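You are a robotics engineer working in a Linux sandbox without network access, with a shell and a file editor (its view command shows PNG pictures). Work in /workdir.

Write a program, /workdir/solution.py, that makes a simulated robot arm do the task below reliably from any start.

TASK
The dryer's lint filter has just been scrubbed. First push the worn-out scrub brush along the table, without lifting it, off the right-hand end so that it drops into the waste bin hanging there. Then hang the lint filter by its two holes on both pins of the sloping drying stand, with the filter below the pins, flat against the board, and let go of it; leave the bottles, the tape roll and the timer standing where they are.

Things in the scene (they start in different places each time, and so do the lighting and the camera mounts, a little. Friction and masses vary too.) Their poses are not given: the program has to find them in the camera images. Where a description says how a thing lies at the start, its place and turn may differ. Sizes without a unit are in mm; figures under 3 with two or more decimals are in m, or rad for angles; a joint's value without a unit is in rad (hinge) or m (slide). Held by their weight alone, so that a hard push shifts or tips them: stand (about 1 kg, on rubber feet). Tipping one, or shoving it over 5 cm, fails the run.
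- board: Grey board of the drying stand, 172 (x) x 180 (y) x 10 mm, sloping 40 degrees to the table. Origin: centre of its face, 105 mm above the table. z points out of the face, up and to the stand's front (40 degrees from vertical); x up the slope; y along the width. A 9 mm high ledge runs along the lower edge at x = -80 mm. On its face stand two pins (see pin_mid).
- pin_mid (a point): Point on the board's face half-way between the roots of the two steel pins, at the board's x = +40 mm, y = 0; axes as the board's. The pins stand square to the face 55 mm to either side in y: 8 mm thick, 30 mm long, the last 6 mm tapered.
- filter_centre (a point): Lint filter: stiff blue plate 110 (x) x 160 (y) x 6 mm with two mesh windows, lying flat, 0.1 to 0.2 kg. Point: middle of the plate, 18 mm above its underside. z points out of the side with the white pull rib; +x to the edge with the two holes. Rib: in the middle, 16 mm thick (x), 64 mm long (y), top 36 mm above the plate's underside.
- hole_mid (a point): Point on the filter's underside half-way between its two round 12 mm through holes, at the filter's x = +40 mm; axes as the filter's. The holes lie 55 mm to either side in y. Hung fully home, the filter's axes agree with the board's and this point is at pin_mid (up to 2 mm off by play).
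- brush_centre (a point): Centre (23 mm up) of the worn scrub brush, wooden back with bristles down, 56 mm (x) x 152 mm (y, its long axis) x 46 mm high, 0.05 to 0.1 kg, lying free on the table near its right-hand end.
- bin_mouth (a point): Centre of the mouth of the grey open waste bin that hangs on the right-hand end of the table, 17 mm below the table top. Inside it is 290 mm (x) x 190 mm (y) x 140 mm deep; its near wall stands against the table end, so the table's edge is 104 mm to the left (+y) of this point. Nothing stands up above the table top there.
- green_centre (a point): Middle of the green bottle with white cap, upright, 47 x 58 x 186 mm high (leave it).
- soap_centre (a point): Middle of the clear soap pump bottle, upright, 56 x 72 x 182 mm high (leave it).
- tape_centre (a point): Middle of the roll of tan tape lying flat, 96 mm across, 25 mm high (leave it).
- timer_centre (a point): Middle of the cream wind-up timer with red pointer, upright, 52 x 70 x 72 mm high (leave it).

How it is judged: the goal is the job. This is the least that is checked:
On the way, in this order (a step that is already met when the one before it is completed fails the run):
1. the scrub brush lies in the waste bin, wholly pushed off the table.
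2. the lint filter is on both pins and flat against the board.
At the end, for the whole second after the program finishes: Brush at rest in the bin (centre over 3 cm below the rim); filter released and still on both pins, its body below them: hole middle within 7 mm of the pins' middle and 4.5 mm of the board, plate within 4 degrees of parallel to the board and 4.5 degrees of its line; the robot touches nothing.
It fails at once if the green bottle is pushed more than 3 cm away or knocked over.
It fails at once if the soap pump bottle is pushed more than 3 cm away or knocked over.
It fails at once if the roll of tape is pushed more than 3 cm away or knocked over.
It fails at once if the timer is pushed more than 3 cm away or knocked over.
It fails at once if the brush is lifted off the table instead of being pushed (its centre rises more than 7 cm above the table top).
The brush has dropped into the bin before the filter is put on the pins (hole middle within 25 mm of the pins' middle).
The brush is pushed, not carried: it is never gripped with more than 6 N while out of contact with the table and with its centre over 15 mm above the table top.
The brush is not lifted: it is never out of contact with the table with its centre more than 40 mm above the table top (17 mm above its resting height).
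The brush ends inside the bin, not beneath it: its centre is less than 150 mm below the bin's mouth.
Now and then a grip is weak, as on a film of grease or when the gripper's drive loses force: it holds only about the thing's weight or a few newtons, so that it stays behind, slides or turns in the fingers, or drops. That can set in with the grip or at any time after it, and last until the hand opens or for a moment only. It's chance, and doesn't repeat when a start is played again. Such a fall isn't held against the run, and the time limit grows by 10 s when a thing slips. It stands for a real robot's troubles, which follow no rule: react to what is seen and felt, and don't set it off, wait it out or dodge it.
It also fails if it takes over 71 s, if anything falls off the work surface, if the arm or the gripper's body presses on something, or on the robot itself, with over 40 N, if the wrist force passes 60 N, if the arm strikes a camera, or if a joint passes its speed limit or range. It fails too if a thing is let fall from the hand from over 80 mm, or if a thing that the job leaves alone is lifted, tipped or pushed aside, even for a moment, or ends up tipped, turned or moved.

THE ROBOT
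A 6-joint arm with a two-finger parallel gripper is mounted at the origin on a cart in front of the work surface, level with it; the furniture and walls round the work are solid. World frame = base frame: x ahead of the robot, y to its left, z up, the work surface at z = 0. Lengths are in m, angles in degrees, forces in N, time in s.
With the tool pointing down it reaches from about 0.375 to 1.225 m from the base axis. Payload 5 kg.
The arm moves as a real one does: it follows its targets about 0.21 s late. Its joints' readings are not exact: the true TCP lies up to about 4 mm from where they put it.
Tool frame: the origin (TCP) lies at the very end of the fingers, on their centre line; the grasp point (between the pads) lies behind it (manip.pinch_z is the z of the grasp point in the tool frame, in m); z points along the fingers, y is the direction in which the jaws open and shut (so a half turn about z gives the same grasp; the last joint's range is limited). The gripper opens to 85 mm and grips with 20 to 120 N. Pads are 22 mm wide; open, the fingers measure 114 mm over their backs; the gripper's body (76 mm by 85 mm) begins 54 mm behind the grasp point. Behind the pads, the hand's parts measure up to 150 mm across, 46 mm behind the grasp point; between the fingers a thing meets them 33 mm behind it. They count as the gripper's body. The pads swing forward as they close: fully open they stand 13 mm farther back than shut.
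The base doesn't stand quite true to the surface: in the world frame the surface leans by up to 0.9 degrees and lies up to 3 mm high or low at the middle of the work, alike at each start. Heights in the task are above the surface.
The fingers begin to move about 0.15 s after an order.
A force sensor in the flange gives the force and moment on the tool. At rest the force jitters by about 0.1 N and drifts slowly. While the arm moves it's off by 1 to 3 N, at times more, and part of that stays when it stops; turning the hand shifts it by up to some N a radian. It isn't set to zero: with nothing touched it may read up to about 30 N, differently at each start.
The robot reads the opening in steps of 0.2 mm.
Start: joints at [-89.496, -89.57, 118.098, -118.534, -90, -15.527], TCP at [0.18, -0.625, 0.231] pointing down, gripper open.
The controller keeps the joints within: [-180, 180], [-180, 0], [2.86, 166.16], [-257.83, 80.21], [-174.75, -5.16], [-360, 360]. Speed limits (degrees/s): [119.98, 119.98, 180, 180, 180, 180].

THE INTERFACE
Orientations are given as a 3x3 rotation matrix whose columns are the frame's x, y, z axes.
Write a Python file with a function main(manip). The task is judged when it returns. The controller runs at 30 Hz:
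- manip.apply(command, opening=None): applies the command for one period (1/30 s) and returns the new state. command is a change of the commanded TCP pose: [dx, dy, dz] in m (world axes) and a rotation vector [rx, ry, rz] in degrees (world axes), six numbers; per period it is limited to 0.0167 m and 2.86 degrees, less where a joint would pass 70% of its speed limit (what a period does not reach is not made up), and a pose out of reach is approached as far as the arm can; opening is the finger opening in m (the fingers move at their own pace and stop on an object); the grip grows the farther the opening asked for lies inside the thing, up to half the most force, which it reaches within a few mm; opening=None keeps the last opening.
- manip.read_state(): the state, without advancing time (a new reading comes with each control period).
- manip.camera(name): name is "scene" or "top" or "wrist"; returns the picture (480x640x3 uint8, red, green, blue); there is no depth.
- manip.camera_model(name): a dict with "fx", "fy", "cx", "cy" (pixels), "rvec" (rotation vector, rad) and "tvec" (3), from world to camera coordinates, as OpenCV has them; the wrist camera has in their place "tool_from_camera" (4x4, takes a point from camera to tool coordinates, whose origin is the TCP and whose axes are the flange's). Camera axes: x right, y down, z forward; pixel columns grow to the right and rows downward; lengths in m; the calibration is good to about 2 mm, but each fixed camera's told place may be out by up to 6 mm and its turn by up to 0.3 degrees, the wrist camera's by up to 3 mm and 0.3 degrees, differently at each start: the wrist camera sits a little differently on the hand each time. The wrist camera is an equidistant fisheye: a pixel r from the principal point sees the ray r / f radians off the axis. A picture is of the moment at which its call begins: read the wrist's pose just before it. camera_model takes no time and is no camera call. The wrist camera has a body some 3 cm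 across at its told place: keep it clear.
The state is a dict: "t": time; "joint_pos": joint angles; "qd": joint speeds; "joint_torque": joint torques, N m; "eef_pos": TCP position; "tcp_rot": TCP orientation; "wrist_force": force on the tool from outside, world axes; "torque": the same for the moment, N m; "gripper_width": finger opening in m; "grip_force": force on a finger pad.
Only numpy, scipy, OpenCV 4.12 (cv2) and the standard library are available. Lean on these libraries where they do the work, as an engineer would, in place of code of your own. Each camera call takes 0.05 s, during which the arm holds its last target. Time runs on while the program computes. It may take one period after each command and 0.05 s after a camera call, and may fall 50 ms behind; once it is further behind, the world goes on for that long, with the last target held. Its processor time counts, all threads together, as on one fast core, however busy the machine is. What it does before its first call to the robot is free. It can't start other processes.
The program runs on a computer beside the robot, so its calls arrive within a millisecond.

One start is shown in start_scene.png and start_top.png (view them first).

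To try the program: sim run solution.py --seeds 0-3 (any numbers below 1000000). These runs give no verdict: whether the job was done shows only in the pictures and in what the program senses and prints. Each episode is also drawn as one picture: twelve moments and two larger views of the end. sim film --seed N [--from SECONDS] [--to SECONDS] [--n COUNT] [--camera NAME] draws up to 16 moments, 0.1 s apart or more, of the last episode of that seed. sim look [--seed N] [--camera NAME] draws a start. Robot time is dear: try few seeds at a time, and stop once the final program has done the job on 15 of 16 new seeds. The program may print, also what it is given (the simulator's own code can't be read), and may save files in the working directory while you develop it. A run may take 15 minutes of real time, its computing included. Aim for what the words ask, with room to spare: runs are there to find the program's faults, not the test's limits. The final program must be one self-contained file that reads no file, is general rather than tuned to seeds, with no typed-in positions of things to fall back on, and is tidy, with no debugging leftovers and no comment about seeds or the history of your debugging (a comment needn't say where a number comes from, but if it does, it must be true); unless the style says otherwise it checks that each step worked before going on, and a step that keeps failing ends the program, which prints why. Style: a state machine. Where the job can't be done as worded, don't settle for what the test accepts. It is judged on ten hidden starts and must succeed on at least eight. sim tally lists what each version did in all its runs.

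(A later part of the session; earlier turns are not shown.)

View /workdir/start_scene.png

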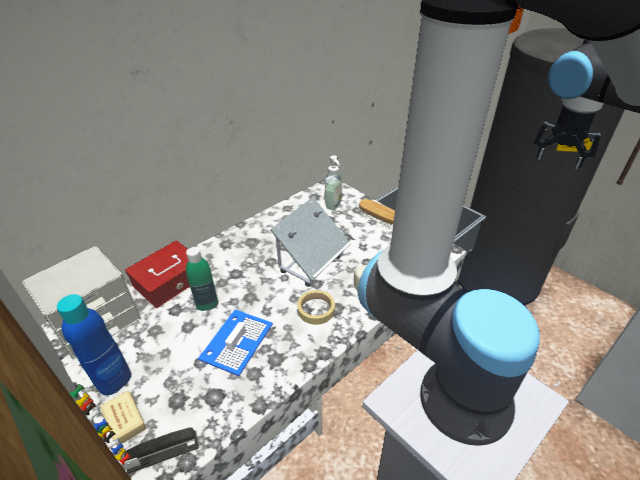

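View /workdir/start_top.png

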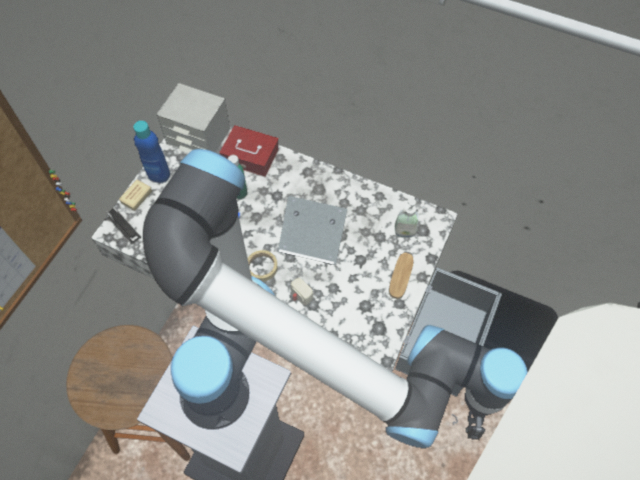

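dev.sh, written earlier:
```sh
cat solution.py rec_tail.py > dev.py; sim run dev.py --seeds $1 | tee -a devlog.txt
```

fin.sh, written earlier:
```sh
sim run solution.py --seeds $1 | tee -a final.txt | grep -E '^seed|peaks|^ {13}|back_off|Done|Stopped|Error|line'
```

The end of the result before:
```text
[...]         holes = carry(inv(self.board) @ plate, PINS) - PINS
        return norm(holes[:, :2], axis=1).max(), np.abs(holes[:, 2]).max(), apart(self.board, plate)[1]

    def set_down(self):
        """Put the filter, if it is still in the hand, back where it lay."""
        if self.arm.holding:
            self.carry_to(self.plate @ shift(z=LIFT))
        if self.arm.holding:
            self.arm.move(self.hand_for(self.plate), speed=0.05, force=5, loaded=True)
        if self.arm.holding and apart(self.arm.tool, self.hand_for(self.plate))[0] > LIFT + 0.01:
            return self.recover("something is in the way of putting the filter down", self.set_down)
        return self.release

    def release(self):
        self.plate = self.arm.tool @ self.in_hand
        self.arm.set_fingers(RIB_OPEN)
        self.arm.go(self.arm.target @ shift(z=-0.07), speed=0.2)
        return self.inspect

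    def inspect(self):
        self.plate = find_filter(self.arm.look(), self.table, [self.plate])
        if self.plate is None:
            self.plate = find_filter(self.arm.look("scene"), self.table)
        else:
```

```bash
cd /workdir && sh fin.sh 500-503
```

```bash
cd /workdir && sed -n 766,796p solution.py; sed -n '/def inspect/,$p' solution.py; awk 'length>118' solution.py
```

```text
seed 500: ran (37.57 s, 0.37 s of it while the program computed)
  peaks (forces smoothed over 0.04 s; joint_speed as a share of its limit): {'wrist_N': 9.78, 'joint_speed': 0.4}
             holes 1.9 mm from the pins' axes and 0.1 mm from the board, plate turned 0.5 degrees
    Done: the brush is in the bin and the filter hangs on both pins.
seed 501: ran (39.23 s, 0.35 s of it while the program computed)
  peaks (forces smoothed over 0.04 s; joint_speed as a share of its limit): {'wrist_N': 10.89, 'joint_speed': 0.43}
             holes 1.9 mm from the pins' axes and 0.4 mm from the board, plate turned 0.4 degrees
    Done: the brush is in the bin and the filter hangs on both pins.
seed 502: ran (39.43 s, 0.26 s of it while the program computed)
  peaks (forces smoothed over 0.04 s; joint_speed as a share of its limit): {'wrist_N': 9.5, 'joint_speed': 0.46}
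             holes 1.9 mm from the pins' axes and 0.8 mm from the board, plate turned 0.8 degrees
    Done: the brush is in the bin and the filter hangs on both pins.
seed 503: ran (35.82 s, 0.27 s of it while the program computed)
  peaks (forces smoothed over 0.04 s; joint_speed as a share of its limit): {'wrist_N': 8.85, 'joint_speed': 0.4}
             holes 2.2 mm from the pins' axes and 0.2 mm from the board, plate turned 0.1 degrees
    Done: the brush is in the bin and the filter hangs on both pins.
seed 500 drawn, picture: /workdir/pics/film_84_500.png
seed 501 drawn, picture: /workdir/pics/film_84_501.png
seed 502 drawn, picture: /workdir/pics/film_84_502.png
seed 503 drawn, picture: /workdir/pics/film_84_503.png
```

```text
        rotations = (Rotation.from_rotvec(track[:, 3:], degrees=True) * self.NEUTRAL).as_matrix()
        return [pose(rot, pos) for rot, pos in zip(rotations, track[:, :3])]

    def move(self, *poses, speed=0.3, turn_rate=55, ramp=0.35, opening=None, force=15, loaded=False):
        """Pass through the poses and come to rest; True if the last one was reached.

        Stops short when the wrist force changes by more than force, or a load leaves the hand.
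        """
        rest = self.state["wrist_force"]
        for target in self.trajectory(poses, speed, turn_rate, ramp):
            self.step(target, opening)
            if norm(self.state["wrist_force"] - rest) > force or (loaded and not self.holding):
                self.halt()
                return False
        self.settle()
        if apart(self.tool, self.target)[0] > 0.003:  # the controller has cut the commands short
            self.target = self.tool
            return False
        return True

    def halt(self):
        """Take back the commanded motion that the arm has not yet made."""
        for target in self.trajectory([self.tool], 0.35, 60, 0):
            self.step(target)
        self.settle()

    def go(self, *poses, **options):
        """A move that nothing should be in the way of."""
        if not self.move(*poses, **options):
            raise Failure("the arm was stopped on its way")

    def inspect(self):
        self.plate = find_filter(self.arm.look(), self.table, [self.plate])
        if self.plate is None:
            self.plate = find_filter(self.arm.look("scene"), self.table)
        else:
            aside, above, angle = self.seat_error(self.plate)
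            if aside < 0.005 and above < 0.003 and angle < 3:
                print(f"         holes {aside * 1000:.1f} mm from the pins' axes and {above * 1000:.1f} mm"
                      f" from the board, plate turned {angle:.1f} degrees")
                return None
        if self.misses >= 2:
            self.misses = 0
            return self.recover("the stand may have shifted", self.measure_stand)
        return self.recover("the filter does not hang on the pins", self.locate_filter)


def main(manip):
    try:
        Job(manip).run()
        print("Done: the brush is in the bin and the filter hangs on both pins.")
    except Failure as failure:
        print(f"Stopped: {failure}.")
```

```bash
cd /workdir && sh fin.sh 504-507
```

View /workdir/pics/film_84_501.png

```text
seed 504: ran (38.05 s, 0.22 s of it while the program computed)
  peaks (forces smoothed over 0.04 s; joint_speed as a share of its limit): {'wrist_N': 9.83, 'joint_speed': 0.37}
             holes 2.1 mm from the pins' axes and 0.8 mm from the board, plate turned 0.2 degrees
    Done: the brush is in the bin and the filter hangs on both pins.
seed 505: ran (39.39 s, 0.39 s of it while the program computed)
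  peaks (forces smoothed over 0.04 s; joint_speed as a share of its limit): {'wrist_N': 10.37, 'joint_speed': 0.36}
             holes 1.9 mm from the pins' axes and 0.4 mm from the board, plate turned 0.8 degrees
    Done: the brush is in the bin and the filter hangs on both pins.
seed 506: ran (38.49 s, 0.26 s of it while the program computed)
  peaks (forces smoothed over 0.04 s; joint_speed as a share of its limit): {'wrist_N': 7.36, 'joint_speed': 0.47}
             holes 2.0 mm from the pins' axes and 0.4 mm from the board, plate turned 0.5 degrees
    Done: the brush is in the bin and the filter hangs on both pins.
seed 507: ran (37.85 s, 0.35 s of it while the program computed)
  peaks (forces smoothed over 0.04 s; joint_speed as a share of its limit): {'wrist_N': 8.53, 'joint_speed': 0.4}
             holes 2.1 mm from the pins' axes and 0.6 mm from the board, plate turned 0.2 degrees
    Done: the brush is in the bin and the filter hangs on both pins.
seed 504 drawn, picture: /workdir/pics/film_88_504.png
seed 505 drawn, picture: /workdir/pics/film_88_505.png
seed 506 drawn, picture: /workdir/pics/film_88_506.png
seed 507 drawn, picture: /workdir/pics/film_88_507.png
```

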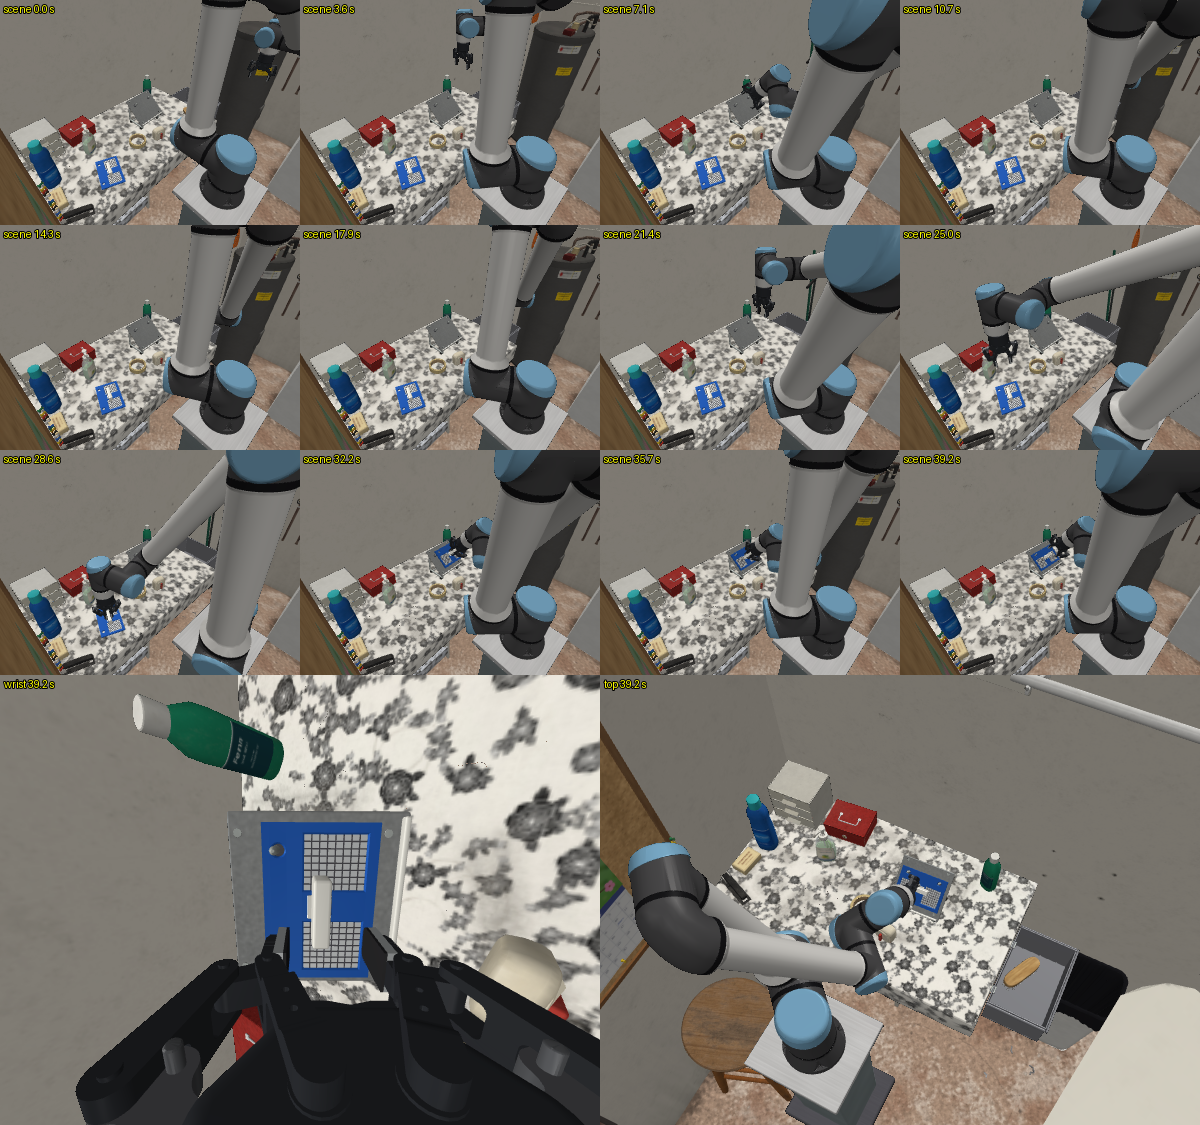

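```bash
cd /workdir && sh fin.sh 508-511
```

```text
seed 508: ran (39.18 s, 0.38 s of it while the program computed)
  peaks (forces smoothed over 0.04 s; joint_speed as a share of its limit): {'wrist_N': 9.31, 'joint_speed': 0.45}
             holes 2.1 mm from the pins' axes and 0.6 mm from the board, plate turned 0.5 degrees
    Done: the brush is in the bin and the filter hangs on both pins.
seed 509: ran (37.89 s, 0.26 s of it while the program computed)
  peaks (forces smoothed over 0.04 s; joint_speed as a share of its limit): {'wrist_N': 8.14, 'joint_speed': 0.46}
             holes 2.0 mm from the pins' axes and 0.1 mm from the board, plate turned 0.3 degrees
    Done: the brush is in the bin and the filter hangs on both pins.
seed 510: ran (40.19 s, 0.23 s of it while the program computed)
  peaks (forces smoothed over 0.04 s; joint_speed as a share of its limit): {'wrist_N': 9.69, 'joint_speed': 0.44}
             holes 2.1 mm from the pins' axes and 0.6 mm from the board, plate turned 0.5 degrees
    Done: the brush is in the bin and the filter hangs on both pins.
seed 511: ran (35.48 s, 0.32 s of it while the program computed)
  peaks (forces smoothed over 0.04 s; joint_speed as a share of its limit): {'wrist_N': 7.93, 'joint_speed': 0.36}
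             holes 2.1 mm from the pins' axes and 0.6 mm from the board, plate turned 0.5 degrees
    Done: the brush is in the bin and the filter hangs on both pins.
seed 508 drawn, picture: /workdir/pics/film_92_508.png
seed 509 drawn, picture: /workdir/pics/film_92_509.png
seed 510 drawn, picture: /workdir/pics/film_92_510.png
seed 511 drawn, picture: /workdir/pics/film_92_511.png
```

```bash
cd /workdir && sh fin.sh 512-515
```

```text
seed 512: ran (36.19 s, 0.26 s of it while the program computed)
  peaks (forces smoothed over 0.04 s; joint_speed as a share of its limit): {'wrist_N': 9.6, 'joint_speed': 0.41}
             holes 2.0 mm from the pins' axes and 0.4 mm from the board, plate turned 0.2 degrees
    Done: the brush is in the bin and the filter hangs on both pins.
seed 513: ran (38.43 s, 0.28 s of it while the program computed)
  peaks (forces smoothed over 0.04 s; joint_speed as a share of its limit): {'wrist_N': 7.76, 'joint_speed': 0.44}
             holes 2.2 mm from the pins' axes and 0.8 mm from the board, plate turned 0.3 degrees
    Done: the brush is in the bin and the filter hangs on both pins.
seed 514: ran (38.04 s, 0.31 s of it while the program computed)
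  peaks (forces smoothed over 0.04 s; joint_speed as a share of its limit): {'wrist_N': 7.27, 'joint_speed': 0.47}
             holes 2.1 mm from the pins' axes and 0.6 mm from the board, plate turned 0.3 degrees
    Done: the brush is in the bin and the filter hangs on both pins.
seed 515: ran (38.71 s, 0.33 s of it while the program computed)
  peaks (forces smoothed over 0.04 s; joint_speed as a share of its limit): {'wrist_N': 9.59, 'joint_speed': 0.39}
             holes 2.2 mm from the pins' axes and 0.5 mm from the board, plate turned 0.8 degrees
    Done: the brush is in the bin and the filter hangs on both pins.
seed 512 drawn, picture: /workdir/pics/film_96_512.png
seed 513 drawn, picture: /workdir/pics/film_96_513.png
seed 514 drawn, picture: /workdir/pics/film_96_514.png
seed 515 drawn, picture: /workdir/pics/film_96_515.png
```

```bash
cd /workdir && cat > ends.py <<'E'
import cv2, glob, numpy as np
top=[];wr=[]
for s in range(500,516):
    im=cv2.imread(glob.glob(f'pics/film_*_{s}.png')[0])
    a=im[675+60:1125-60,600+90:1200-70].copy(); cv2.putText(a,str(s),(5,20),0,0.7,(0,255,255),2); top.append(a)
    b=cv2.resize(im[675:,:600],(400,300)); cv2.putText(b,str(s),(5,40),0,0.7,(0,255,255),2); wr.append(b)
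for n,l in(('e_top.png',top),('e_wr.png',wr)):
    cv2.imwrite(n,np.vstack([np.hstack(l[i:i+4]) for i in range(0,16,4)]))
E
python3 ends.py; md5sum solution.py; sim tally; python3 -m pyflakes solution.py 2>&1 | head; grep -niE 'seed|debug|todo|open\(|pickle' solution.py; grep -c Done final.txt
```

View /workdir/e_top.png

View /workdir/e_wr.png

```text
95a27e6e7de1f0735add80681d0c788b  solution.py
versions 1-7: 37 runs
version 8, dev_drop.py: 3 runs, on seeds 5-6,9; peak wrist force 12 N, highest fall 155 mm, largest shift of a thing to be left alone 141 mm
version 9, dev_drop.py: 3 runs, on seeds 5-6,8; peak wrist force 72 N, highest fall 58 mm, largest shift of a thing to be left alone 18 mm
version 10, dev.py: 4 runs, on seeds 11,15,20,22; peak wrist force 9 N, highest fall 77 mm, largest shift of a thing to be left alone 0 mm
version 11, solution.py: 4 runs, on seeds 100-103; peak wrist force 9 N, highest fall 83 mm, largest shift of a thing to be left alone 0 mm
version 12, solution.py: 8 runs, on seeds 200-207; peak wrist force 11 N, highest fall 85 mm, largest shift of a thing to be left alone 0 mm
version 13, dev.py: 2 runs, on seeds 205,207; peak wrist force 1 N, highest fall 0 mm, largest shift of a thing to be left alone 0 mm
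version 14, dev.py: 4 runs, on seeds 17,21,205,207; peak wrist force 12 N, highest fall 69 mm, largest shift of a thing to be left alone 0 mm
version 15, dev.py: 3 runs, on seeds 21,301-302; peak wrist force 8 N, highest fall 51 mm, largest shift of a thing to be left alone 0 mm
version 16, solution.py: 4 runs, on seeds 300-303; peak wrist force 10 N, highest fall 72 mm, largest shift of a thing to be left alone 0 mm
version 17, solution.py: 6 runs, on seeds 301-302,400-403; peak wrist force 12 N, highest fall 89 mm, largest shift of a thing to be left alone 0 mm
version 18, dev.py: 1 runs, on seeds 301; peak wrist force 1 N, highest fall 58 mm, largest shift of a thing to be left alone 0 mm
version 19, solution.py as it stands: 17 runs, on seeds 301,500-515; peak wrist force 11 N, highest fall 84 mm, largest shift of a thing to be left alone 0 mm
34
```

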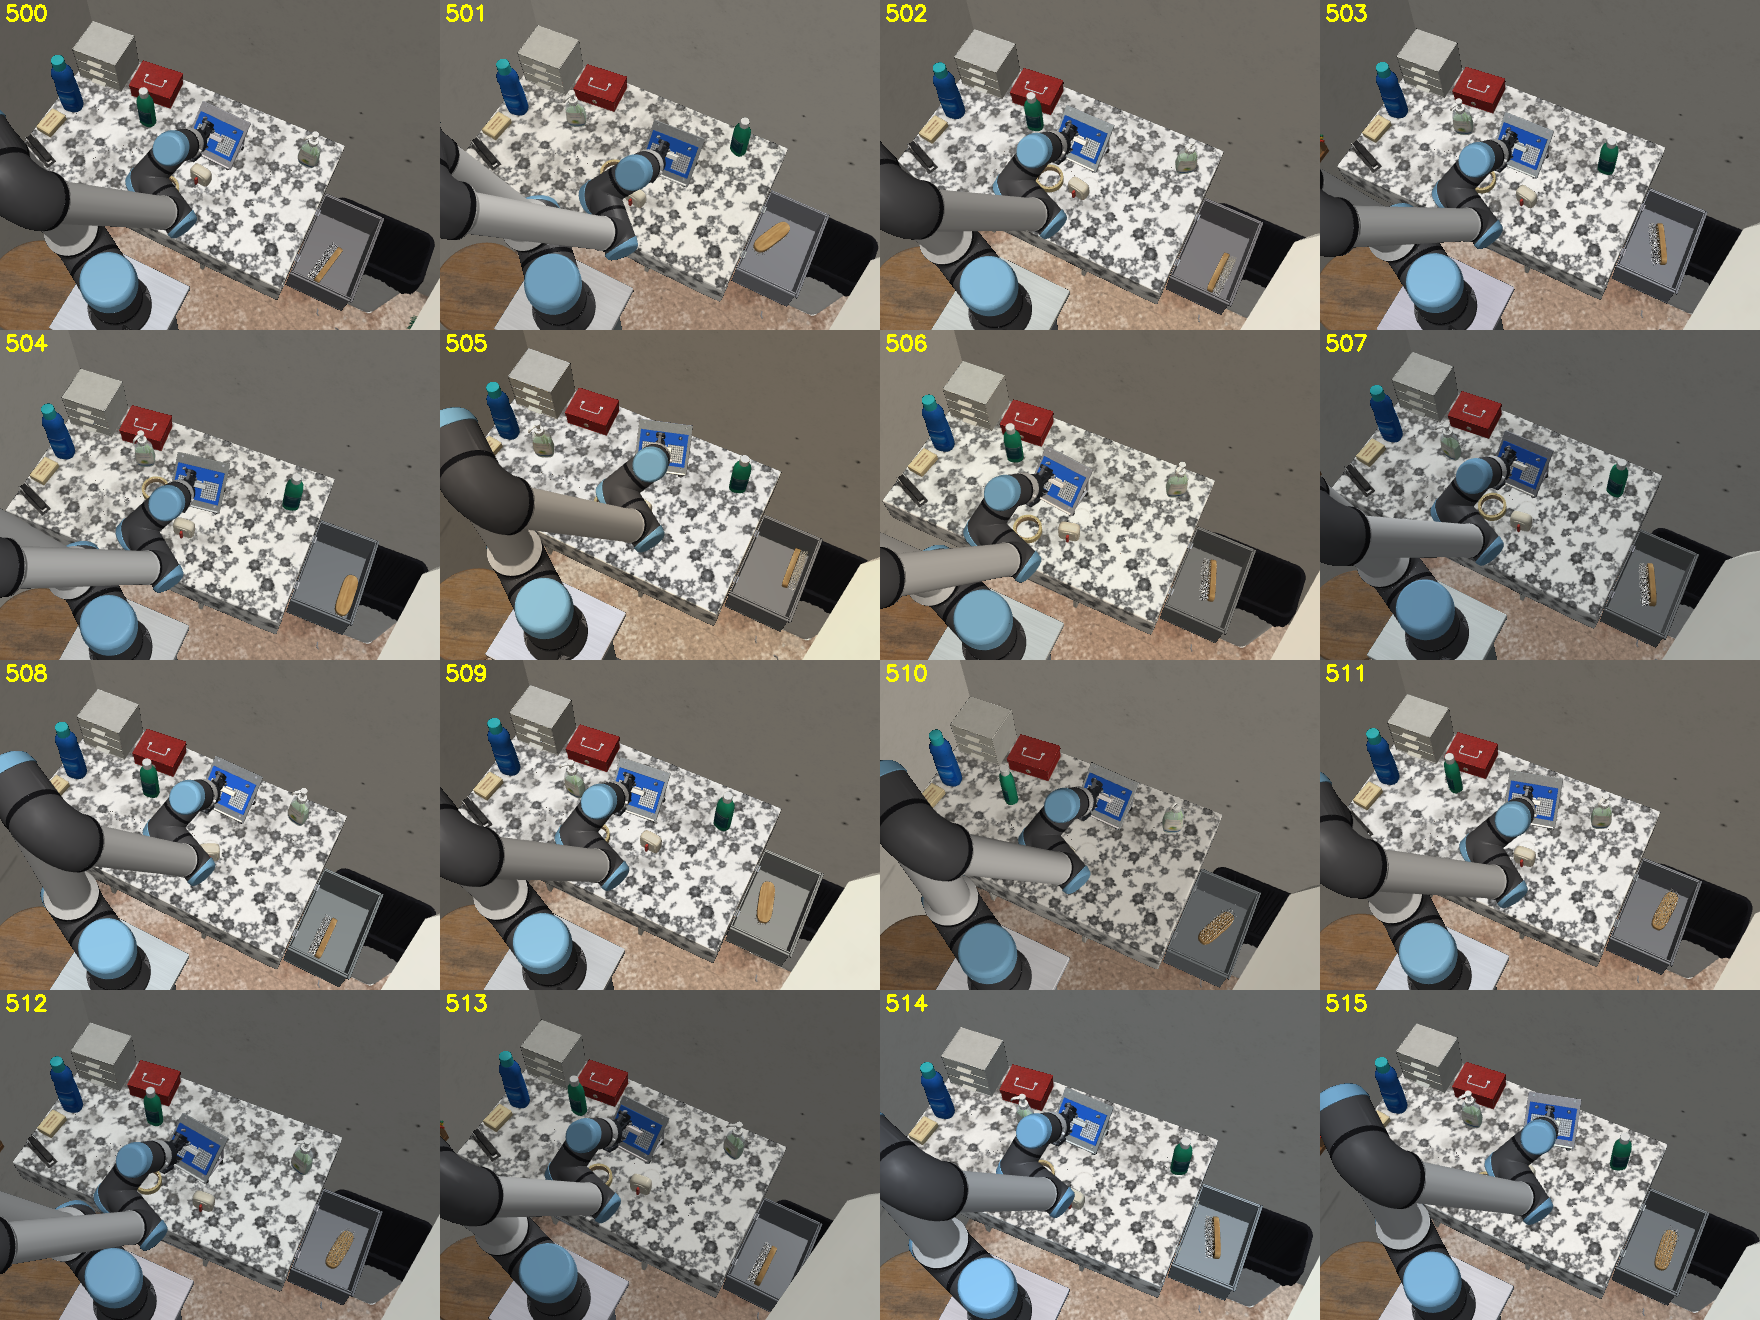

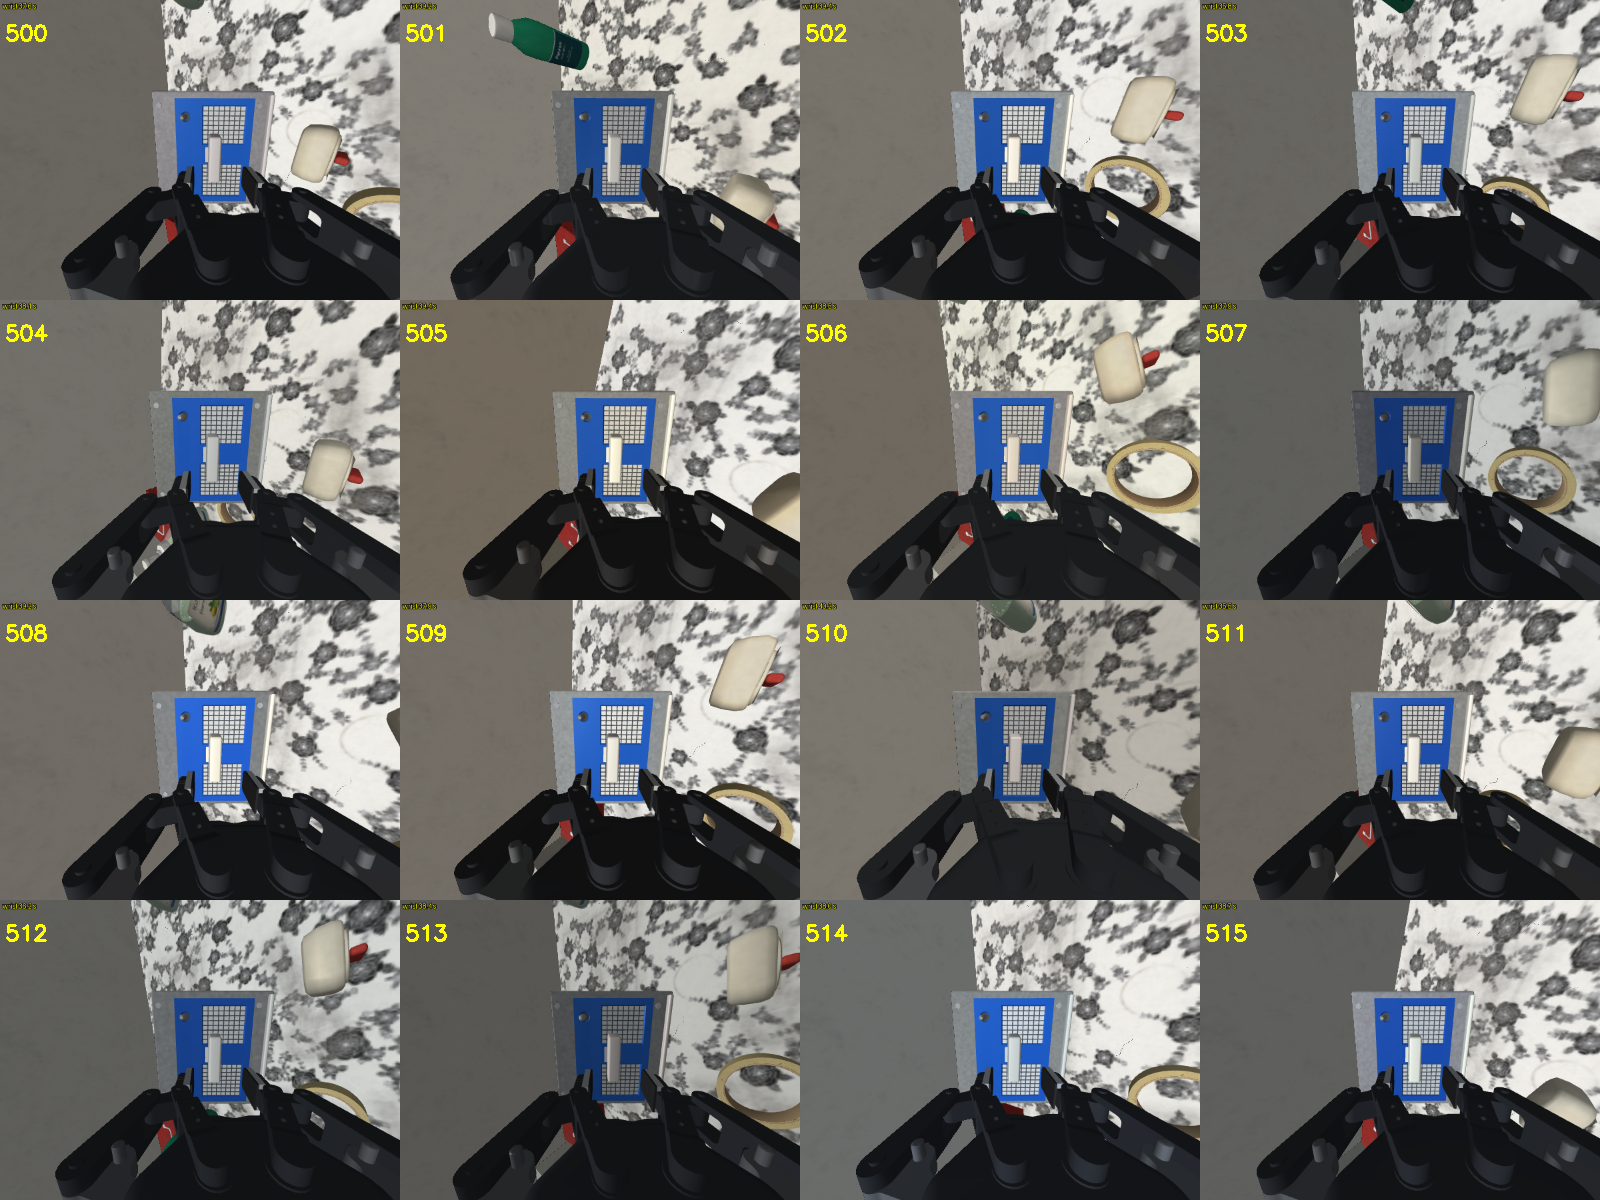

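```bash
cd /workdir && sim --help 2>&1 | head -40; sim tally --help 2>&1 | head -20; grep -n -i 'fall\|fell' final.txt devlog.txt | head; tail -32 final.txt; ls
```

```text
usage: sim [-h] {run,look,film,tally} ...

positional arguments:
  {run,look,film,tally}

options:
  -h, --help            show this help message and exit
usage: sim tally [-h] [program]

positional arguments:
  program

options:
  -h, --help  show this help message and exit
     22.2 s  grasp
     26.5 s  lift
     27.6 s  bring_to_stand
     31.3 s  hang
     34.9 s  release
     36.6 s  inspect
             holes 2.1 mm from the pins' axes and 0.6 mm from the board, plate turned 0.3 degrees
    Done: the brush is in the bin and the filter hangs on both pins.
seed 515: ran (38.71 s, 0.33 s of it while the program computed)
  peaks (forces smoothed over 0.04 s; joint_speed as a share of its limit): {'wrist_N': 9.59, 'joint_speed': 0.39}
  printed:
      0.0 s  survey
      0.1 s  locate_bin
      2.5 s  locate_bottles
      4.2 s  measure_stand
      7.1 s  plan_push
      9.0 s  push
     19.4 s  check_bin
     21.2 s  locate_filter
     24.1 s  grasp
     28.2 s  lift
     29.4 s  bring_to_stand
     32.1 s  hang
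     35.5 s  release
     37.2 s  inspect
             holes 2.2 mm from the pins' axes and 0.5 mm from the board, plate turned 0.8 degrees
    Done: the brush is in the bin and the filter hangs on both pins.
seed 512 drawn, picture: /workdir/pics/film_96_512.png
seed 513 drawn, picture: /workdir/pics/film_96_513.png
seed 514 drawn, picture: /workdir/pics/film_96_514.png
seed 515 drawn, picture: /workdir/pics/film_96_515.png
4 run
base.py
common.py
d
dev.py
dev.sh
dev_drop.py
devlog.txt
drop.sh
drop_tail.py
e_top.png
e_wr.png
ed.py
ends.py
fin.sh
final.txt
ins.py
k.txt
kin.py
m1.png
m2.png
mont.py
o1.txt
o2.txt
o3.txt
o4.txt
pics
probe.py
probe2.py
rec_tail.py
seeds.txt
snap.py
solution.py
start_scene.png
start_top.png
t1.py
t10.py
t11.py
t12.py
t13.py
t14.py
t15.py
t16.py
t2.py
t3.py
t4.py
t5.py
t6.py
t7.py
t8.py
t9.py
```

```bash
cd /workdir && grep -E '^seed 5|push|check_bin' final.txt | tail -90 | grep -v drawn | paste -sd' ' | sed 's/seed/\nseed/g; s/  */ /g' | cut -c1-150; sim film --seed 500 --from 16.0 --to 18.2 --n 16 --camera top; cat dev.sh rec_tail.py; sed -n 1,60p ins.py
```

```text
 20.0 s check_bin 7.5 s plan_push 9.6 s push 16.8 s check_bin 7.2 s plan_push 9.2 s push 17.7 s check_bin 7.2 s plan_push 9.1 s push 18.5 s check_bin 
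seed 500: ran (37.57 s, 0.37 s of it while the program computed) 7.3 s plan_push 9.3 s push 16.0 s check_bin 
seed 501: ran (39.23 s, 0.35 s of it while the program computed) 7.4 s plan_push 9.3 s push 17.7 s check_bin 
seed 502: ran (39.43 s, 0.26 s of it while the program computed) 7.4 s plan_push 9.3 s push 18.9 s check_bin 
seed 503: ran (35.82 s, 0.27 s of it while the program computed) 7.1 s plan_push 9.4 s push 14.9 s check_bin 
seed 504: ran (38.05 s, 0.22 s of it while the program computed) 7.2 s plan_push 9.1 s push 18.3 s check_bin 
seed 505: ran (39.39 s, 0.39 s of it while the program computed) 7.2 s plan_push 9.1 s push 18.8 s check_bin 
seed 506: ran (38.49 s, 0.26 s of it while the program computed) 7.5 s plan_push 9.5 s push 18.8 s check_bin 
seed 507: ran (37.85 s, 0.35 s of it while the program computed) 7.4 s plan_push 9.6 s push 16.2 s check_bin 
seed 508: ran (39.18 s, 0.38 s of it while the program computed) 7.2 s plan_push 9.2 s push 18.2 s check_bin 
seed 509: ran (37.89 s, 0.26 s of it while the program computed) 7.3 s plan_push 9.3 s push 18.3 s check_bin 
seed 510: ran (40.19 s, 0.23 s of it while the program computed) 7.2 s plan_push 9.3 s push 18.3 s check_bin 
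seed 511: ran (35.48 s, 0.32 s of it while the program computed) 7.2 s plan_push 9.3 s push 15.6 s check_bin 
seed 512: ran (36.19 s, 0.26 s of it while the program computed) 7.3 s plan_push 9.4 s push 15.9 s check_bin 
seed 513: ran (38.43 s, 0.28 s of it while the program computed) 7.6 s plan_push 9.7 s push 17.8 s check_bin 
seed 514: ran (38.04 s, 0.31 s of it while the program computed) 7.3 s plan_push 9.5 s push 16.9 s check_bin 
seed 515: ran (38.71 s, 0.33 s of it while the program computed) 7.1 s plan_push 9.0 s push 19.4 s check_bin
picture: /workdir/pics/part_3_500.png
cat solution.py rec_tail.py > dev.py; sim run dev.py --seeds $1 | tee -a devlog.txt

import pickle
_main=main
class Rec:
    def __init__(s,m): s.m=m; s.steps=[]; s.pics=[]
    def apply(s,c,o=None):
        st=s.m.apply(c,o); s.steps.append(st); return st
    def read_state(s): return s.m.read_state()
    def camera_model(s,n): return s.m.camera_model(n)
    def camera(s,n):
        st=s.m.read_state(); im=s.m.camera(n); s.pics.append((n,im,s.m.camera_model(n),st)); return im
_ps=PushPlanner.next_stroke
def ns(self,brush):
    r=_ps(self,brush)
    if r:
        print('   stroke',np.round(brush,3),'mouth',np.round(self.mouth,3),'cost %.3f open %.3f'%r[:2],'gaps',[round(clearance(r.brush_path,r.hand_in_brush,r.opening,o)*1e3,0) for o,_ in self.obstacles],'hand',r.hand_in_brush[:2,3].round(3),'lean',r.hand_in_brush[0,2].round(2),'end',r.brush_path[-1].round(3))
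        o=self.obstacles[1][0]; PL.append(((brush,self.mouth,o[:len(o)//2]+(0,0,.013),-.003),tuple(r)))
    return r
PushPlanner.next_stroke=ns
PL=[]
_se=Job.seat_error
def se(self,p):
    r=_se(self,p); print('   seat',np.round(np.array(r)*[1e3,1e3,1],2),np.round((inv(self.board)@p)[:3,3]*1e3,1)); return r
Job.seat_error=se
_mi=Job.measure_in_hand
def mi(self):
    r=_mi(self); H=GRIP@self.in_hand
    if r is None or r[0]>.001 or r[1]>1: print('   inhand',r and np.round(r,4),np.round(H[:3,3]*1e3,1),Rotation.from_matrix(H[:3,:3]).as_rotvec(degrees=True).round(1),round(self.arm.state['grip_force'],1))
    return r
Job.measure_in_hand=mi
_fb=find_brush
def find_brush(v,*a):
    r=_fb(v,*a)
    if v.fisheye and v.tool[2,3]<.1 and r is not None:
        T=inv(v.tool)@hand_down(r[0],r[1],0,r[2]); print('   brush in tool',(T[:2,3]*1e3).round(),round(np.degrees(np.arctan2(T[1,0],T[0,0]))))
    return r
_g=Job.lift
def lift(self):
    self.arm.look('top'); return _g(self)
Job.lift=lift
def main(manip):
    r=Rec(manip); key=int(abs(manip.camera_model('top')['tvec'][0])*1e6); print('key',key)
    try: _main(r); r.camera('scene')
    finally: pickle.dump((r.pics,r.steps,PL),open(f'/workdir/d/r{key}.pkl','wb'))
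from common import *
import solution as B,sys
np.set_printoptions(precision=2,suppress=True,linewidth=170)
def rec(key):
    P,S,PL=pickle.load(open(f'd/r{key}.pkl','rb'))
    V=[B.View(im,m,B.pose(st['tcp_rot'],st['eef_pos'])) for n,im,m,st in P]
    return P,S,PL,V
def sheet(key,out='m1.png',sc=.6):
    P,S,PL,V=rec(key); o=[]
    for n,im,m,st in P:
        im=cv2.resize(im[...,::-1],None,fx=sc,fy=sc,interpolation=cv2.INTER_AREA); cv2.putText(im,'%.1f'%st['t'],(5,20),0,.7,(0,255,255),2); o.append(im)
    cv2.imwrite(out,mont(o,5))
def trace(key,a,b,k=3):
    P,S,PL,V=rec(key); S=[s for s in S if a<=s['t']<=b]
    for s in S[::k]: print('%.2f'%s['t'],s['eef_pos']*1e3,s['wrist_force']-S[0]['wrist_force'],'w %.1f g %.1f'%(s['gripper_width']*1e3,s['grip_force']))
def planpic(key,k=0,ob=None,st=None):
    P,S,PL,V=rec(key); (brush,mouth,ob0,g),st0=PL[k]; st=st or B.Stroke(*st0); ob=ob0 if ob is None else ob
    v=min([v for v in V if v.fisheye],key=lambda v:np.linalg.norm(v.tool[:3,3]-[brush[0],brush[1]+.066,.25]))
    im=draw(v,ob,sc=1.4); im=draw(v,ob*[1,1,0]+[0,0,g],im,1.4,(255,0,255))
    for i,(x,y,h) in enumerate(st.brush_path[::6]):
        T=B.hand_down(x,y,g+.036,h); im=draw(v,B.carry(T,B.rectangle(B.BRUSH_HALF,.006)[0]),im,1.4,(0,255,0))
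        if i==0:
            for sg in (1,-1): im=draw(v,B.carry(T@st.hand_in_brush@B.shift(-B.PUSH_GAP,sg*(st.opening/2+.007)),B.rectangle((.011,.007),.002)[0]),im,1.4,(255,0,0))
    return im
def desc(T): return np.r_[T[:3,3]*1000,B.Rotation.from_matrix(T[:3,:3]).as_euler('ZYX',degrees=True)].round(2)
def diffs(keys):
    o=[]
    for key in keys:
        P,S,PL,V=rec(key)
        for n,sl,sc in (('top',(slice(150,340),slice(230,470)),1.6),('scene',(slice(150,340),slice(130,370)),1.6)):
            I=[p[1] for p in P if p[0]==n]; a,b=I[0][sl].astype('f'),I[-1][sl].astype('f'); b*=np.median(a/(b+1))
            o.append(cv2.resize(np.clip(128+(b-a)*2+(a-128)*.25,0,255).astype('u1')[...,::-1],None,fx=sc,fy=sc))
    cv2.imwrite('m2.png',mont(o,4))
```

```bash
cd /workdir && sim film --seed 500 --from 14.7 --to 16.2 --n 16 --camera wrist; sim film --seed 509 --from 17.0 --to 18.5 --n 16 --camera wrist
```

```text
picture: /workdir/pics/part_4_500.png
picture: /workdir/pics/part_5_509.png
```

View /workdir/pics/part_4_500.png

View /workdir/pics/part_5_509.png

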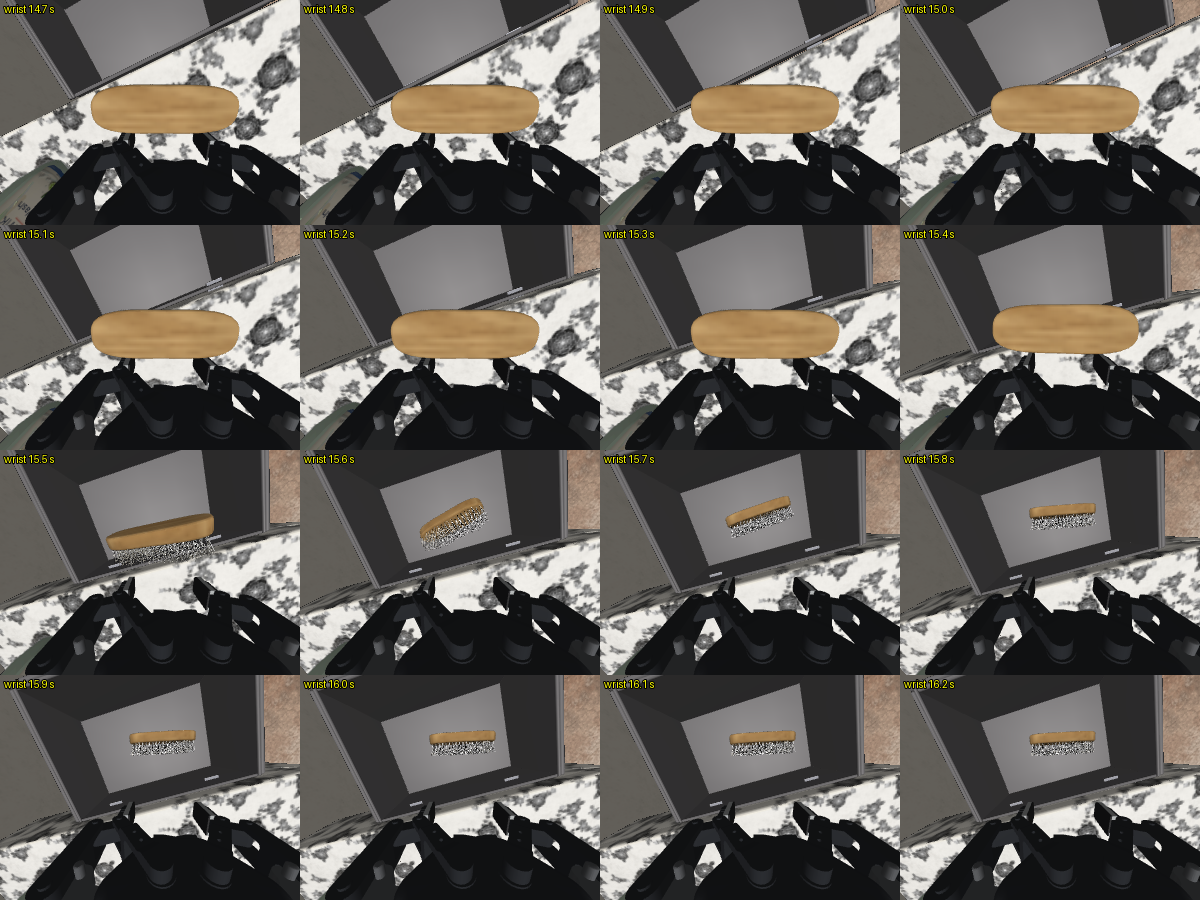

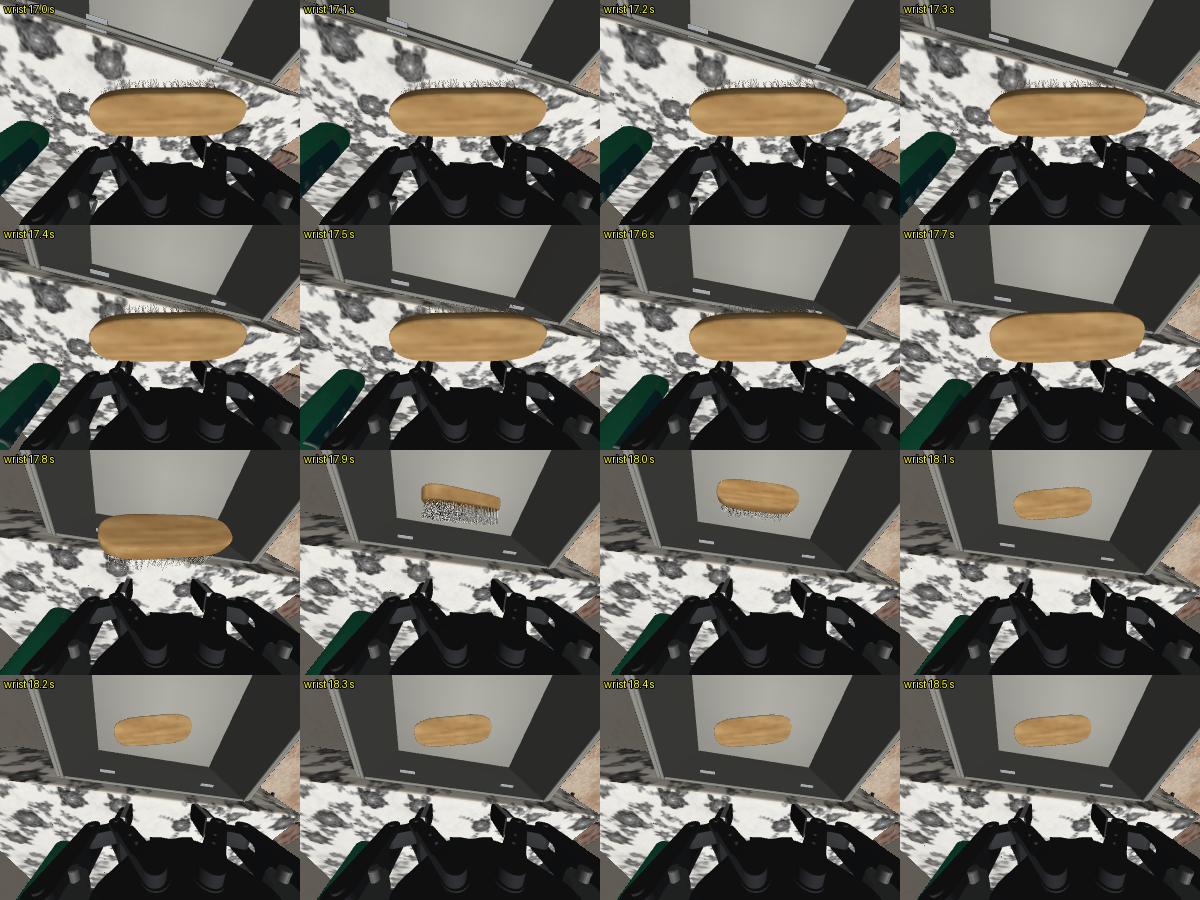

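```bash
cd /workdir && grep -E '^seed [0-9]+: ran|stroke' devlog.txt | tail -42 | sed -E 's/: ran.*//; s/.*stroke (\[[^]]*\]).*lean/   \1 lean/' | paste -sd' ' | sed 's/seed/\nseed/g'
cat > t17.py <<'E'
# offline rigid-body model of the brush going over the edge: longest free fall against skew and speed
import numpy as np, itertools
from scipy.spatial.transform import Rotation as R
cfg=list(itertools.product((0,5,10,15,20,25,30,40,55),(0.1,0.03),(0.35,0.7)))
h,sp,mu=map(np.array,zip(*cfg)); N=len(cfg); m=.075
com=.026
boxes=[(np.array([0,0,.036-com]),np.array([.028,.072,.010])),(np.array([0,0,.013-com]),np.array([.023,.064,.013]))]
V=np.array([c+e*np.array(s) for c,e in boxes for s in itertools.product((-1,1),repeat=3)])
I=m/3*np.array([.07**2+.02**2,.026**2+.02**2,.07**2+.026**2])
# world: x across the edge (edge at 0), y along it
a=np.radians(h); Rm=R.from_euler('z',a[:,None]).as_matrix(); d=np.c_[np.cos(a),np.sin(a),0*a]
p=-d*.012+[0,0,com]; v=d*sp[:,None]; w=np.zeros((N,3))
f0=p[:,None]+np.einsum('nij,kj->nki',Rm,np.array([[-.028,y,.036-com] for y in(-.04,.04)]))
ys=np.arange(-.11,.111,.004); E=np.array([(x,y,z) for x,z in((0,0),(.009,-.017)) for y in ys])
dt=5e-5; air=np.full(N,np.nan); best=np.zeros(N); done=np.zeros(N,bool)
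def force(pen,n,r,k,mu):
    vel=v[:,None]+np.cross(w[:,None],r); return pen,n,vel
for it in range(int(1.3/dt)):
    F=np.zeros((N,3));T=np.zeros((N,3));touch=np.zeros(N,bool)
    def add(pen,n,r,k,vo=0):
        global F,T,touch
        if not (pen>0).any(): return
        vel=v[:,None]+np.cross(w[:,None],r)-vo; vn=(vel*n).sum(2); fn=np.maximum(k*pen*(1-8*vn),0)*(pen>0)
        vt=vel-vn[...,None]*n; f=fn[...,None]*(n-mu[:,None,None]*vt/np.sqrt((vt**2).sum(2,keepdims=True)+1e-5))
        F+=f.sum(1);T+=np.cross(r,f).sum(1);touch|=(pen>0).any(1)
    r=np.einsum('nij,kj->nki',Rm,V); P=p[:,None]+r; Z=np.array([0,0,1.]);X=np.array([1.,0,0])
    add(np.where((P[...,0]<0)&(P[...,2]>-.003),-P[...,2],-.157-P[...,2]),Z+0*r,r,1500)
    add(np.where(P[...,2]<-.02,.009-P[...,0],-1),X+0*r,r,1500)
    fv=(d*sp[:,None])[:,None]
    for pts,vo,k in((E[None]+0*p[:,None],0,300),(f0+fv*it*dt,fv,1500)):
        r=pts-p[:,None]; L=np.einsum('nji,nkj->nki',Rm,r)
        for c,e in boxes:
            q=e-np.abs(L-c); pen=q.min(2)
            if (pen>0).any():
                n=-np.sign(L-c)*(q==pen[...,None]); add(pen,np.einsum('nij,nkj->nki',Rm,n),r,k,vo)
    v=v+dt*(F/m-[0,0,9.81]); wl=np.einsum('nji,nj->ni',Rm,w); Tl=np.einsum('nji,nj->ni',Rm,T)
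    wl+=dt*(Tl-np.cross(wl,I*wl))/I; w=np.einsum('nij,nj->ni',Rm,wl); p=p+dt*v; Rm=R.from_rotvec(w*dt).as_matrix()@Rm
    air=np.where(touch,p[:,2],air); best=np.fmax(best,air-p[:,2])
print('skew; speed .1 (mu lo,hi), speed .03 (mu lo,hi)')
for hh,row,z in zip(h[::4],best.reshape(-1,4),p[:,2].reshape(-1,4)): print(hh,(row*1e3).round(),(z*1e3).round())
E
time python3 t17.py
```

```text
       stroke [ 0.438 -0.294 22.62 ] mouth [ 0.466 -0.52  -0.017] cost 0.000 gap 0.073 open 0.075 off 0.0 end [ 0.469 -0.466  7.972] 
seed 6        stroke [ 0.427 -0.276 -3.013] mouth [ 0.52  -0.526 -0.017] cost 0.024 gap 0.013 open 0.075 off 0.0 end [ 0.528 -0.469 21.46 ] 
seed 9        stroke [ 0.389 -0.195 27.759] mouth [ 0.504 -0.518 -0.017] cost 0.000 gap 0.028 open 0.075 off 0.0 end [ 0.511 -0.462 17.272] 
seed 5        stroke [ 0.439 -0.294 22.62 ] mouth [ 0.466 -0.52  -0.017] cost 0.000 gap 0.083 open 0.075 off 0.0 end [ 0.469 -0.461  7.907] 
seed 6        stroke [ 0.427 -0.276 -3.013] mouth [ 0.52  -0.526 -0.017] cost 0.024 gap 0.013 open 0.075 off 0.0 end [ 0.528 -0.469 21.46 ]        stroke [ 0.433 -0.207 -4.399] mouth [ 0.514 -0.516 -0.017] cost 0.000 gap 0.064 open 0.075 off 0.0 end [ 0.518 -0.457 13.029] 
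seed 11        stroke [ 0.438 -0.187  8.13 ] mouth [ 0.47  -0.514 -0.017] cost 0.000 gap 0.027 open 0.075 off 0.0 end [ 0.472 -0.455  4.884] 
seed 15        stroke [ 0.454 -0.235 33.69 ] mouth [ 0.498 -0.516 -0.017] cost 0.014 gap 0.018 open 0.075 off 0.0 end [ 0.501 -0.46   8.155] 
seed 20        stroke [ 0.379 -0.268  5.194] mouth [ 0.486 -0.524 -0.017] cost 0.000 gap 0.031 open 0.075 off 0.0 end [ 0.492 -0.466 21.209] 
seed 22        stroke [ 0.505 -0.204 41.186] mouth [ 0.49  -0.518 -0.017] cost 0.000 gap 0.047 open 0.075 off 0.0 end [ 0.488 -0.461 -4.819] 
seed 205        stroke [ 0.566 -0.172 21.801] mouth [ 0.486 -0.52  -0.017] cost 0.060 gap 0.027 open 0.000 off 0.045 end [ 0.587 -0.199 49.983]        stroke [ 0.587 -0.2   48.013] mouth [ 0.486 -0.52  -0.017] cost 0.054 gap 0.023 open 0.025 off 0.087 end [ 0.613 -0.17  48.013]        stroke [ 0.611 -0.175 45.   ] mouth [ 0.486 -0.52  -0.017] cost 0.060 gap 0.042 open 0.000 off 0.045 end [ 0.641 -0.191 73.182]        stroke [ 0.639 -0.192 72.35 ] mouth [ 0.486 -0.52  -0.017] cost 0.233 gap 0.003 open 0.000 off -0.015 end [ 0.672 -0.204 66.417]        stroke [ 0.671 -0.204 67.38 ] mouth [ 0.486 -0.52  -0.017] cost 0.927 gap -0.038 open 0.075 off -0.01 end [  0.498  -0.464 -39.999] 
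seed 207        stroke [  0.524  -0.288 -15.068] mouth [ 0.512 -0.522 -0.017] cost 0.096 gap 0.011 open 0.025 off 0.087 end [  0.562  -0.299 -15.068]        stroke [  0.56   -0.301 -16.699] mouth [ 0.512 -0.522 -0.017] cost 0.231 gap 0.001 open 0.075 off -0.01 end [  0.506  -0.467 -13.5  ]        stroke [  0.56   -0.301 -17.103] mouth [ 0.512 -0.522 -0.017] cost 0.232 gap 0.000 open 0.075 off -0.01 end [  0.506  -0.467 -13.528]        stroke [  0.56   -0.301 -16.699] mouth [ 0.512 -0.522 -0.017] cost 0.231 gap 0.001 open 0.075 off -0.01 end [  0.506  -0.467 -13.581]        stroke [  0.56   -0.301 -16.928] mouth [ 0.512 -0.522 -0.017] cost 0.233 gap 0.000 open 0.075 off -0.01 end [  0.506  -0.467 -13.582] 
seed 205    [ 0.566 -0.172 21.801] lean -0.31 end [  0.482  -0.463 -11.612] 
seed 207    [  0.523  -0.288 -14.744] lean -0.31 end [ 0.511 -0.468 -3.021] 
seed 17    [ 0.517 -0.215 -3.18 ] lean -0.31 end [ 0.525 -0.249 25.002]    [ 0.524 -0.249 23.963] lean -0.31 end [ 0.498 -0.462 -5.564] 
seed 21 
seed 21    [ 0.59  -0.217 22.62 ] lean -0.31 end [  0.493  -0.471 -16.356] 
seed 301 
seed 302
skew; speed .1 (mu lo,hi), speed .03 (mu lo,hi)
0 [132. 133. 132. 134.] [-130. -137. -130. -137.]
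5 [119. 120. 119. 120.] [-130. -131. -130. -131.]
10 [106. 106. 106. 106.] [-130. -129. -130. -137.]
15 [ 96. 116.  91. 117.] [-130. -137. -130. -137.]
20 [ 87. 106.  84. 107.] [-130. -137. -130. -137.]
25 [81. 96. 79. 97.] [-130. -137. -130. -137.]
30 [76. 89. 74. 90.] [-130. -137. -130. -137.]
40 [70. 51. 68. 84.] [-137. -137. -130. -137.]
55 [87. 33. 66. 33.] [-130. -137. -137. -138.]

real	1m59.219s
user	1m42.886s
sys	0m16.183s
```

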